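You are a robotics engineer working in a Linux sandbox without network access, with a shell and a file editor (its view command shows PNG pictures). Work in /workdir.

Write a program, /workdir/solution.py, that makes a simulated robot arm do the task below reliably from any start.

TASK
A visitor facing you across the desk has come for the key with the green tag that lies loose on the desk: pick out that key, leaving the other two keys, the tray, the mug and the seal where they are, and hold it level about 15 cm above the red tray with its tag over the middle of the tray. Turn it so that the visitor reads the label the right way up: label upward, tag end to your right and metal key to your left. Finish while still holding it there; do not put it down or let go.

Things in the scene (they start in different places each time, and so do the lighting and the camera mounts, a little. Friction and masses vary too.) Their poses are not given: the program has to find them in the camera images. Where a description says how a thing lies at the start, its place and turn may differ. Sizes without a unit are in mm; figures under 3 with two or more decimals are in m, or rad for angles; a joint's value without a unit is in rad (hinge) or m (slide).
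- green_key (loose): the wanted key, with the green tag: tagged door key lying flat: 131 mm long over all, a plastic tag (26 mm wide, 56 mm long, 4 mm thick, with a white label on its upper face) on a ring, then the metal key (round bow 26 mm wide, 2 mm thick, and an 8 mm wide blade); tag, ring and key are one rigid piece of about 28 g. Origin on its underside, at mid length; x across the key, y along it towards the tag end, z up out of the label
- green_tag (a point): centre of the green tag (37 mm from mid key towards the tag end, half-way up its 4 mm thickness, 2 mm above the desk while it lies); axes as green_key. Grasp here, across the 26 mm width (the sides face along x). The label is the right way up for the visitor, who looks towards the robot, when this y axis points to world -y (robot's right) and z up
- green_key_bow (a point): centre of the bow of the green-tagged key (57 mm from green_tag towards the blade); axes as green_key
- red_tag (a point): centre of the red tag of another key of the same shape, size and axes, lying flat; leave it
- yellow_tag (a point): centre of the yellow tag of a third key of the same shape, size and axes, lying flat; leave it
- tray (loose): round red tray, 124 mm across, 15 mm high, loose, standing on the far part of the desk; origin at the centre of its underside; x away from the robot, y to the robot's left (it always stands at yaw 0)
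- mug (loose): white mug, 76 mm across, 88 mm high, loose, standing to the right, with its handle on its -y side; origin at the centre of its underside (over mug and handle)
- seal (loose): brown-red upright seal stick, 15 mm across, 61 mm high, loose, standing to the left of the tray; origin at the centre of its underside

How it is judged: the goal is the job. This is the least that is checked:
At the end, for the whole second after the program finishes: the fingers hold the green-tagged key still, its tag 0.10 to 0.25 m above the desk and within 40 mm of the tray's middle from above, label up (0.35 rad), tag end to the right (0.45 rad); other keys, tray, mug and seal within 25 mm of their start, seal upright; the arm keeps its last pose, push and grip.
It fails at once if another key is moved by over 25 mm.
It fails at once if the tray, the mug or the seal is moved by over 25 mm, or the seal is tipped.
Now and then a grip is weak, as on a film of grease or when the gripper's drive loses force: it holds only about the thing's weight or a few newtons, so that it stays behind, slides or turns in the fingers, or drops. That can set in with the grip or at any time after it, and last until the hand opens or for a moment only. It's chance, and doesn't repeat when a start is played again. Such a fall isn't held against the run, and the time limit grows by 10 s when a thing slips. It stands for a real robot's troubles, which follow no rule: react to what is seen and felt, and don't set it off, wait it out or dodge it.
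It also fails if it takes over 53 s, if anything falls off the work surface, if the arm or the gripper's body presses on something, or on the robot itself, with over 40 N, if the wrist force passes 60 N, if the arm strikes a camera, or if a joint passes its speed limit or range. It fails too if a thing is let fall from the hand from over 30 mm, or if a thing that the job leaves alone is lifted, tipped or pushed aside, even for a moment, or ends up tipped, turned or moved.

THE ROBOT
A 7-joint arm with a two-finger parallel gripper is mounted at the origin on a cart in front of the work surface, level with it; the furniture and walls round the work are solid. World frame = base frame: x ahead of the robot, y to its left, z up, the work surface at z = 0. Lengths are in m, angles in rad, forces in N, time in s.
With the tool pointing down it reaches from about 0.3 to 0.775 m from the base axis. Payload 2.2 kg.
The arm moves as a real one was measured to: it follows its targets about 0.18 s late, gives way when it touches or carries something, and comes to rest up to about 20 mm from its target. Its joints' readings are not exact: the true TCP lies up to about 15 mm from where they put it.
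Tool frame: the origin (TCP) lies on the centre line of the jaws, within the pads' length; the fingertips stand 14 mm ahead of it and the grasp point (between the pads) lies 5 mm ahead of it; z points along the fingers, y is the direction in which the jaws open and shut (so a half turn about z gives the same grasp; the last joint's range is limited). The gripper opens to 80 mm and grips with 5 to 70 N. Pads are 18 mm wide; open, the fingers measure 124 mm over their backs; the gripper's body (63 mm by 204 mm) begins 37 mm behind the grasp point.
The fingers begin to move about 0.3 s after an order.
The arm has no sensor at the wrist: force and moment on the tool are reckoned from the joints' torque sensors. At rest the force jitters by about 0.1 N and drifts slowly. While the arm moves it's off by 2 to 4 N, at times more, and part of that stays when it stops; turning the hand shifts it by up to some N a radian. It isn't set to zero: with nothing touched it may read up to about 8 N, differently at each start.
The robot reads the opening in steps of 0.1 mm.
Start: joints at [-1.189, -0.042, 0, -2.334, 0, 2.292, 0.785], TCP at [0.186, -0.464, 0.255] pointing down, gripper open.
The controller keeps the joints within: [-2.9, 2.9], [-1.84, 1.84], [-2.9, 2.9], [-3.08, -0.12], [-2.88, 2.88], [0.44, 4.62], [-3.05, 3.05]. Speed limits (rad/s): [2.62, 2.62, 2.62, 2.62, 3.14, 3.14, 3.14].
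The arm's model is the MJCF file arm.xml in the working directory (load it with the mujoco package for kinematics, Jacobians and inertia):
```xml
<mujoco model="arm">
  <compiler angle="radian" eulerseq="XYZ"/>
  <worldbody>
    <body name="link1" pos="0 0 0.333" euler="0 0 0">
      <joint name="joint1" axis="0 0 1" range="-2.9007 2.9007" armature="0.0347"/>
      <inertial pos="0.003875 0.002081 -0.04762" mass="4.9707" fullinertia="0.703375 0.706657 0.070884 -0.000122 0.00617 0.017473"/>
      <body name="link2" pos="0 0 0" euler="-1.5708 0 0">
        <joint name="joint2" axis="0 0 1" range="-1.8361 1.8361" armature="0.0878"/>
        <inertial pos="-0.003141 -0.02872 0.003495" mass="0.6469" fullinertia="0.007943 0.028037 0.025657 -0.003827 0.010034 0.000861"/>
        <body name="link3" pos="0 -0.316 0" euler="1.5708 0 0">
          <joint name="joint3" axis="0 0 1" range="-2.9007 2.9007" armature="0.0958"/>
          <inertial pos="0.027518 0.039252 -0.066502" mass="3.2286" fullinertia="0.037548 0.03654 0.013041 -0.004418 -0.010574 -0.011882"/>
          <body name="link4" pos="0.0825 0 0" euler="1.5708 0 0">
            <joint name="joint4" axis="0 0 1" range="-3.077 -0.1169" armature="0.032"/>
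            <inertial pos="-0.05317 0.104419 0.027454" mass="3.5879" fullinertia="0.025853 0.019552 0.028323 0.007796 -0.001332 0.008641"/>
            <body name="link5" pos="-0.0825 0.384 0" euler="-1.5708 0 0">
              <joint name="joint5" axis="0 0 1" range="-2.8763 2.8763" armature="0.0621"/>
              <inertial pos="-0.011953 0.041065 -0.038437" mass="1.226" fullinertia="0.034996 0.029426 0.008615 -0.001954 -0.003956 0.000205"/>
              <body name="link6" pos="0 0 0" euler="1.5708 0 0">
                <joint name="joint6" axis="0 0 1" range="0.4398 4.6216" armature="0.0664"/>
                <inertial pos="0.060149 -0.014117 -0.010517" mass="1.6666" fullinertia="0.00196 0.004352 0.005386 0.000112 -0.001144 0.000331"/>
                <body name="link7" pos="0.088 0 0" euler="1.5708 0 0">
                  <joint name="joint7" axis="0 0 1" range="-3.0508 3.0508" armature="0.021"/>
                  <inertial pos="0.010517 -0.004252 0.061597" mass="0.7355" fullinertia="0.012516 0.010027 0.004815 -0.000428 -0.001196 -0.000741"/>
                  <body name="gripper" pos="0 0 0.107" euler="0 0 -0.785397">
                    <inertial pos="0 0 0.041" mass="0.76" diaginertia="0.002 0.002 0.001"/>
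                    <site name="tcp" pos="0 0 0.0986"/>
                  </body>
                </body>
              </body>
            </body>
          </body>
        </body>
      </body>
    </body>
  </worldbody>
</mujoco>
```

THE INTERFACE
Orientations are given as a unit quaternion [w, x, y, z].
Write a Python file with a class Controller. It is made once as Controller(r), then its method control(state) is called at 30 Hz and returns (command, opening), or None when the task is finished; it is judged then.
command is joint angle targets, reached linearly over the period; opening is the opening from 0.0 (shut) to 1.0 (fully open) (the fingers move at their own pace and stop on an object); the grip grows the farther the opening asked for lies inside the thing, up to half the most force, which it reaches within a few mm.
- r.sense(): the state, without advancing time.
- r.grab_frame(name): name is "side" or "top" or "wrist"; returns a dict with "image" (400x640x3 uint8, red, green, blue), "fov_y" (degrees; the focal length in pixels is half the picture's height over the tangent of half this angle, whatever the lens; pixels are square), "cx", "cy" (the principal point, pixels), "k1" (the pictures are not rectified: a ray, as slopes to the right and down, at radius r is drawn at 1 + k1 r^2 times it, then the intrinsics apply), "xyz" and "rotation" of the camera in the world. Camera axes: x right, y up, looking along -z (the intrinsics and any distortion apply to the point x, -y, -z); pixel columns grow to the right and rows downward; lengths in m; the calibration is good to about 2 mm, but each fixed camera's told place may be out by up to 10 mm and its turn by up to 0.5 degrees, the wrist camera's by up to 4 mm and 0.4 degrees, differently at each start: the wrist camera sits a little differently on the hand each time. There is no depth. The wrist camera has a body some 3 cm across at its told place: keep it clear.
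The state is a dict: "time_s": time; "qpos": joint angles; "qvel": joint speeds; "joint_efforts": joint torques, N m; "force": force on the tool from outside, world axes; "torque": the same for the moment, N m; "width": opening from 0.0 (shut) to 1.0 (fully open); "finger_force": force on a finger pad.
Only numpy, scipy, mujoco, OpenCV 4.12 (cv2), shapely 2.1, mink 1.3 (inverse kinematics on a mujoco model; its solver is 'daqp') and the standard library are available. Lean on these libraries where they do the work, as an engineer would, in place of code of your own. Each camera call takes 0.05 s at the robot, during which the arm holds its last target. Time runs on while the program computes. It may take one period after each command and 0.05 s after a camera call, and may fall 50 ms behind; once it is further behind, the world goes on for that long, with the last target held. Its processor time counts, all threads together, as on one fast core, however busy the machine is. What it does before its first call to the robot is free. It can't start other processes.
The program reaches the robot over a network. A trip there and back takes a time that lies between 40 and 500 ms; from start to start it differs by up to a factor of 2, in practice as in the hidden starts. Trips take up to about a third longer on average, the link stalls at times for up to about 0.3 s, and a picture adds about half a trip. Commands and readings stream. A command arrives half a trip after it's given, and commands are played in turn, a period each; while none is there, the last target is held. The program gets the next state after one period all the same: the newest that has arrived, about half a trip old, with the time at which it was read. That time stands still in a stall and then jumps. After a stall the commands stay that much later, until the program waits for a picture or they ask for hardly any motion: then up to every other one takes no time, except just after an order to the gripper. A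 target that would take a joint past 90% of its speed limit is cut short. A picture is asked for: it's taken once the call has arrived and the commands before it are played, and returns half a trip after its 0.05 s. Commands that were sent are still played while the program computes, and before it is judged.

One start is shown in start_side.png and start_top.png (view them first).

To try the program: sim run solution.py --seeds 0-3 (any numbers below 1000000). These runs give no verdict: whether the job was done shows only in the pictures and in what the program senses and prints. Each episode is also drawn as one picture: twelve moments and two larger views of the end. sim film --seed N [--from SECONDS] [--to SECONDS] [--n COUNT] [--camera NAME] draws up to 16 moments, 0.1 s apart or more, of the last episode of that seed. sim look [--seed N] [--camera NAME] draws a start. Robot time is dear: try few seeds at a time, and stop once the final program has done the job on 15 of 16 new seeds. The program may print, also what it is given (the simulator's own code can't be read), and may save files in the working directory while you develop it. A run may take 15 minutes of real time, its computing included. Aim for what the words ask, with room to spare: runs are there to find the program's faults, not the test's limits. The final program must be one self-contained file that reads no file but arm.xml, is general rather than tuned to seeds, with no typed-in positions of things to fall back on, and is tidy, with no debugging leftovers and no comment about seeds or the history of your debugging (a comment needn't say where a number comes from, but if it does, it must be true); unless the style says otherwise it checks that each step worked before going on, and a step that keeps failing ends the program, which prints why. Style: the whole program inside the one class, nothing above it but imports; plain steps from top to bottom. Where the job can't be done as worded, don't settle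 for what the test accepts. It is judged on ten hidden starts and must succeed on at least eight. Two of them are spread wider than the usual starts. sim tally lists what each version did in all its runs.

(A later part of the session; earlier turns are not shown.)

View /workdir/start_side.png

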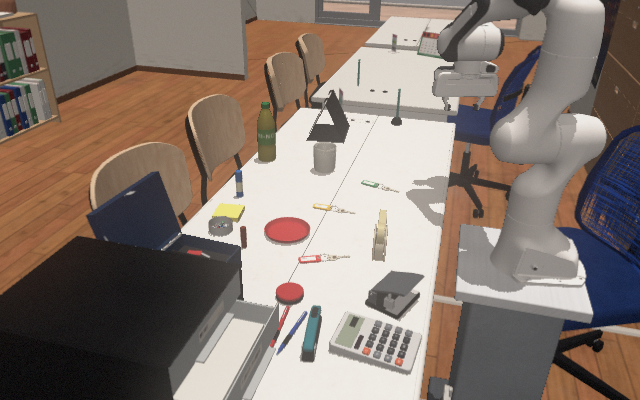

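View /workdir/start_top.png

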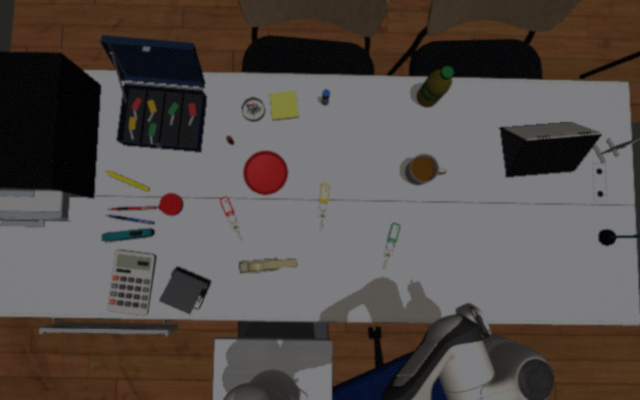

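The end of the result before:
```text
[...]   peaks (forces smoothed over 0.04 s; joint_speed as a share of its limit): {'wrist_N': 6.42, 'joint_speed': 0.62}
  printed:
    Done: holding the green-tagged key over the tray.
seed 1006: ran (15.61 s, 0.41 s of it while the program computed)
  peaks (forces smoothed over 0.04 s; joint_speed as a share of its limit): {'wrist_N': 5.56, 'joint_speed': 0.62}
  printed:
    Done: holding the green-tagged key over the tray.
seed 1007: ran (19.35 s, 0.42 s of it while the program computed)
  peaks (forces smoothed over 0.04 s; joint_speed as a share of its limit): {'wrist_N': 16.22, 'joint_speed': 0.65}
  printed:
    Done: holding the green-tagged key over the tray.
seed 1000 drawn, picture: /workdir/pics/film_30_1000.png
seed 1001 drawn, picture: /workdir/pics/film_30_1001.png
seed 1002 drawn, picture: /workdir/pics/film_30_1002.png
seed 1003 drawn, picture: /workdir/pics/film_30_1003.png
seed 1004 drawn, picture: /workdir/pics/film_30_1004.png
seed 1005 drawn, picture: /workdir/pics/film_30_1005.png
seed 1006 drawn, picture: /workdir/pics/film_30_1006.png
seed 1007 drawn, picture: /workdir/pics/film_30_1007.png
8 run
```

```bash
cd /workdir; cat > ends.py <<'E'
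import sys,cv2,glob,subprocess,numpy as np
rows=[]
for s in sys.argv[1:]:
    a=cv2.imread(glob.glob(f'pics/film_*_{s}.png')[-1]); st=cv2.imread(subprocess.check_output(['sim','look','--seed',s,'--camera','top'],text=True).split()[1])
    st=cv2.resize(np.clip(st*1.7,0,255).astype('u1'),(720,450),interpolation=cv2.INTER_CUBIC)[:,60:660]
    r=np.hstack([st[60:360,130:500],a[675:,600:][60:360,130:500],cv2.resize(a[675:,:600],(260,300))]); cv2.putText(r,s,(5,290),0,.8,(255,0,0),2); rows.append(r)
cv2.imwrite('m.png',np.vstack([np.hstack(rows[i:i+2]) for i in range(0,len(rows),2)]))
E
python ends.py $(seq 1000 1007)
```

View /workdir/m.png

View /workdir/pics/film_30_1004.png

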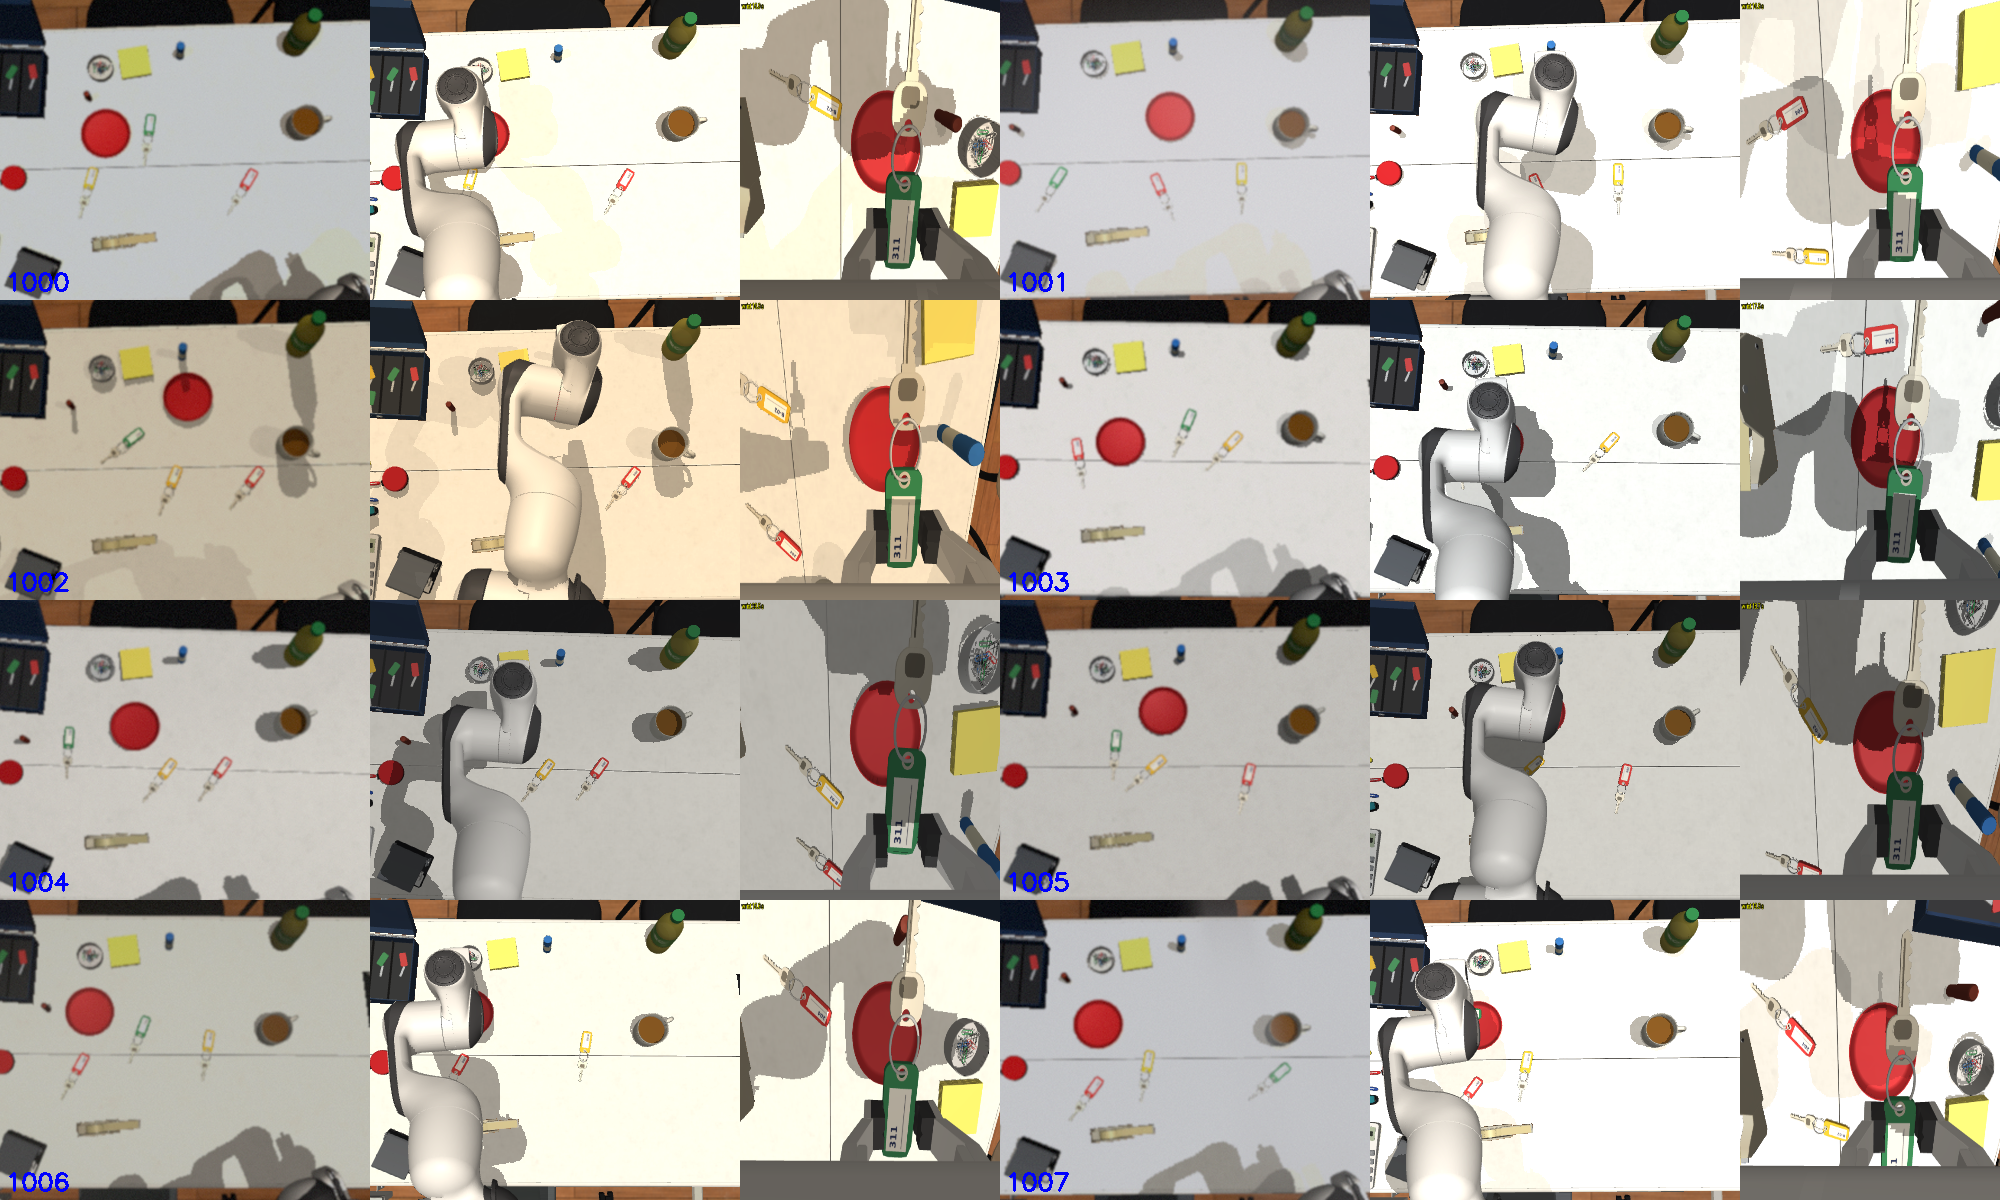

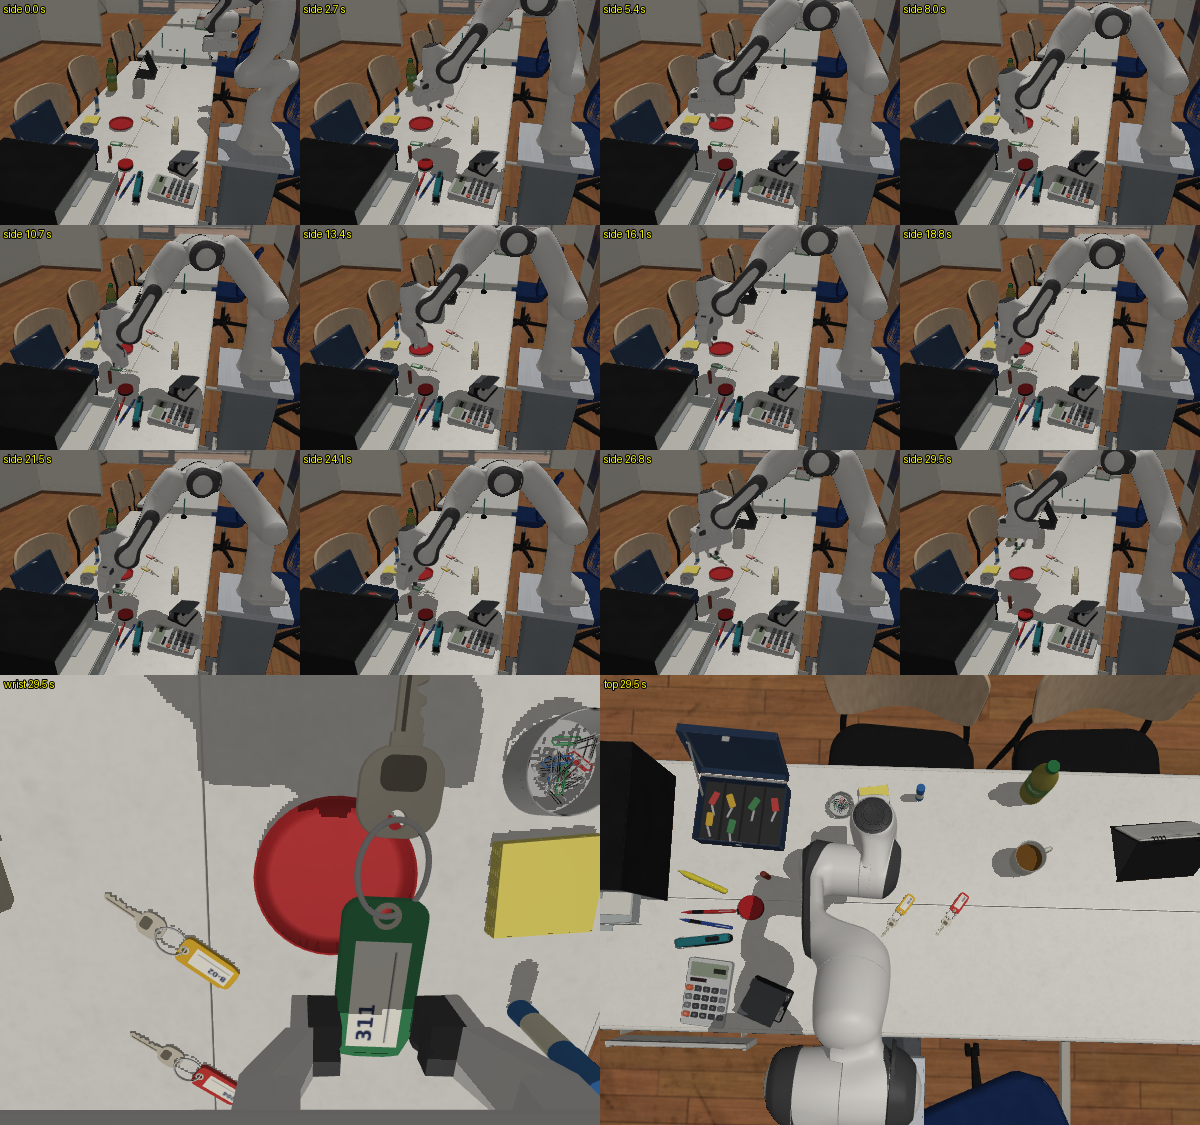

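```bash
cd /workdir; sim run solution.py --seeds 1008-1015 | grep -v drawn; python ends.py $(seq 1008 1015)
```

View /workdir/m.png

```text
seed 1008: ran (17.77 s, 0.45 s of it while the program computed)
  peaks (forces smoothed over 0.04 s; joint_speed as a share of its limit): {'wrist_N': 6.1, 'joint_speed': 0.66}
  printed:
    Done: holding the green-tagged key over the tray.
seed 1009: ran (17.37 s, 0.46 s of it while the program computed)
  peaks (forces smoothed over 0.04 s; joint_speed as a share of its limit): {'wrist_N': 6.54, 'joint_speed': 0.62}
  printed:
    Done: holding the green-tagged key over the tray.
seed 1010: ran (40.83 s, 0.71 s of it while the program computed)
  peaks (forces smoothed over 0.04 s; joint_speed as a share of its limit): {'wrist_N': 6.83, 'joint_speed': 0.56}
  printed:
    At 22.8 s: the grip is weak.
    Done: holding the green-tagged key over the tray.
seed 1011: ran (25.35 s, 0.57 s of it while the program computed)
  peaks (forces smoothed over 0.04 s; joint_speed as a share of its limit): {'wrist_N': 5.82, 'joint_speed': 0.65}
  printed:
    Done: holding the green-tagged key over the tray.
seed 1012: ran (15.86 s, 0.34 s of it while the program computed)
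  peaks (forces smoothed over 0.04 s; joint_speed as a share of its limit): {'wrist_N': 16.88, 'joint_speed': 0.63}
  printed:
    Done: holding the green-tagged key over the tray.
seed 1013: ran (16.47 s, 0.34 s of it while the program computed)
  peaks (forces smoothed over 0.04 s; joint_speed as a share of its limit): {'wrist_N': 6.97, 'joint_speed': 0.5}
  printed:
    Done: holding the green-tagged key over the tray.
seed 1014: ran (18.23 s, 0.41 s of it while the program computed)
  peaks (forces smoothed over 0.04 s; joint_speed as a share of its limit): {'wrist_N': 8.69, 'joint_speed': 0.64}
  printed:
    Done: holding the green-tagged key over the tray.
seed 1015: ran (19.25 s, 0.4 s of it while the program computed)
  peaks (forces smoothed over 0.04 s; joint_speed as a share of its limit): {'wrist_N': 6.46, 'joint_speed': 0.58}
  printed:
    Done: holding the green-tagged key over the tray.
8 run
```

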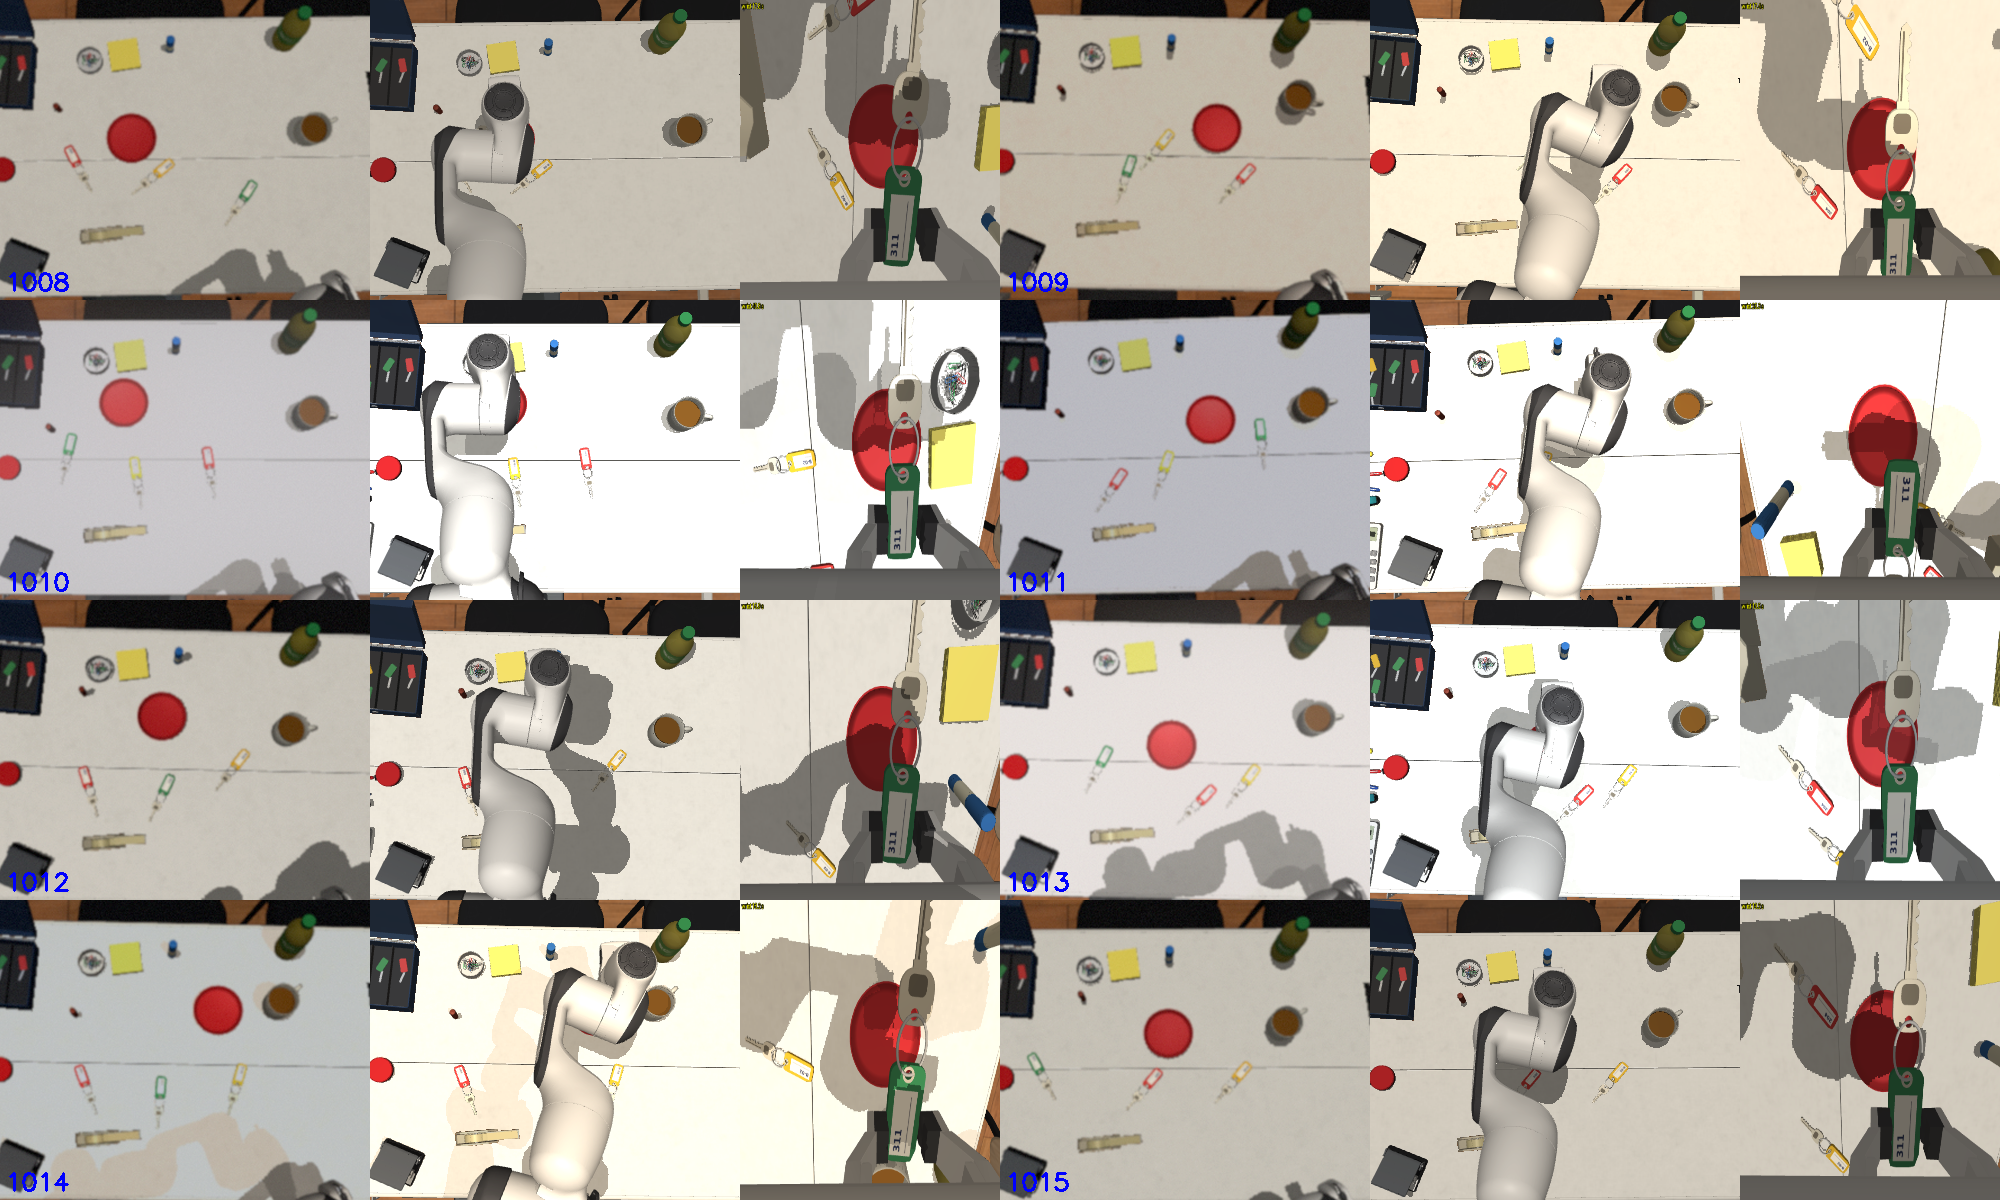

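```bash
cd /workdir; a=$(sim film --seed 1010 --from 4 --to 34 --n 16 --camera wrist | awk '{print $2}'); b=$(sim film --seed 1011 --from 4 --to 19 --n 8 --camera wrist| awk '{print $2}'); python -c "
import cv2,numpy as np
a,b=cv2.imread('$a'),cv2.imread('$b'); b=cv2.resize(b,(a.shape[1],b.shape[0]*a.shape[1]//b.shape[1])); cv2.imwrite('pics/check.png',np.vstack([a,b]))"; sim tally; mkdir -p dev; mv an*.py off*.py probe.py dev.py devtail.py inj*.py show.py ends.py m*.png tops data dev/; rm -rf __pycache__; ls; grep -n -i "seed\|debug\|open(" solution.py; wc -l solution.py
```

View /workdir/pics/check.png

```text
version 1, probe.py: 1 runs, on seeds 1; peak wrist force 17 N, highest fall 0 mm, largest shift of a thing to be left alone 0 mm
version 2, dev.py: 1 runs, on seeds 4; peak wrist force 15 N, highest fall 0 mm, largest shift of a thing to be left alone 4 mm
version 3, dev.py: 5 runs, on seeds 12-14,28,67; peak wrist force 21 N, highest fall 8 mm, largest shift of a thing to be left alone 0 mm
version 4, dev.py: 6 runs, on seeds 56-61; peak wrist force 18 N, highest fall 0 mm, largest shift of a thing to be left alone 0 mm
version 5, inj.py: 1 runs, on seeds 20; peak wrist force 7 N, highest fall 102 mm, largest shift of a thing to be left alone 8 mm
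version 6, inj.py: 1 runs, on seeds 21; peak wrist force 7 N, highest fall 0 mm, largest shift of a thing to be left alone 0 mm
version 7, inj.py: 1 runs, on seeds 22; peak wrist force 6 N, highest fall 0 mm, largest shift of a thing to be left alone 0 mm
version 8, inj.py: 1 runs, on seeds 30; peak wrist force 30 N, highest fall 0 mm, largest shift of a thing to be left alone 0 mm
version 9, dev.py: 3 runs, on seeds 110,119,126; peak wrist force 4 N, highest fall 0 mm, largest shift of a thing to be left alone 0 mm
version 10, dev.py: 2 runs, on seeds 110,119; peak wrist force 6 N, highest fall 0 mm, largest shift of a thing to be left alone 0 mm
version 11, solution.py as it stands: 16 runs, on seeds 1000-1015; peak wrist force 17 N, highest fall 0 mm, largest shift of a thing to be left alone 7 mm
arm.xml
dev
pics
solution.py
start_side.png
start_top.png
702 solution.py
```

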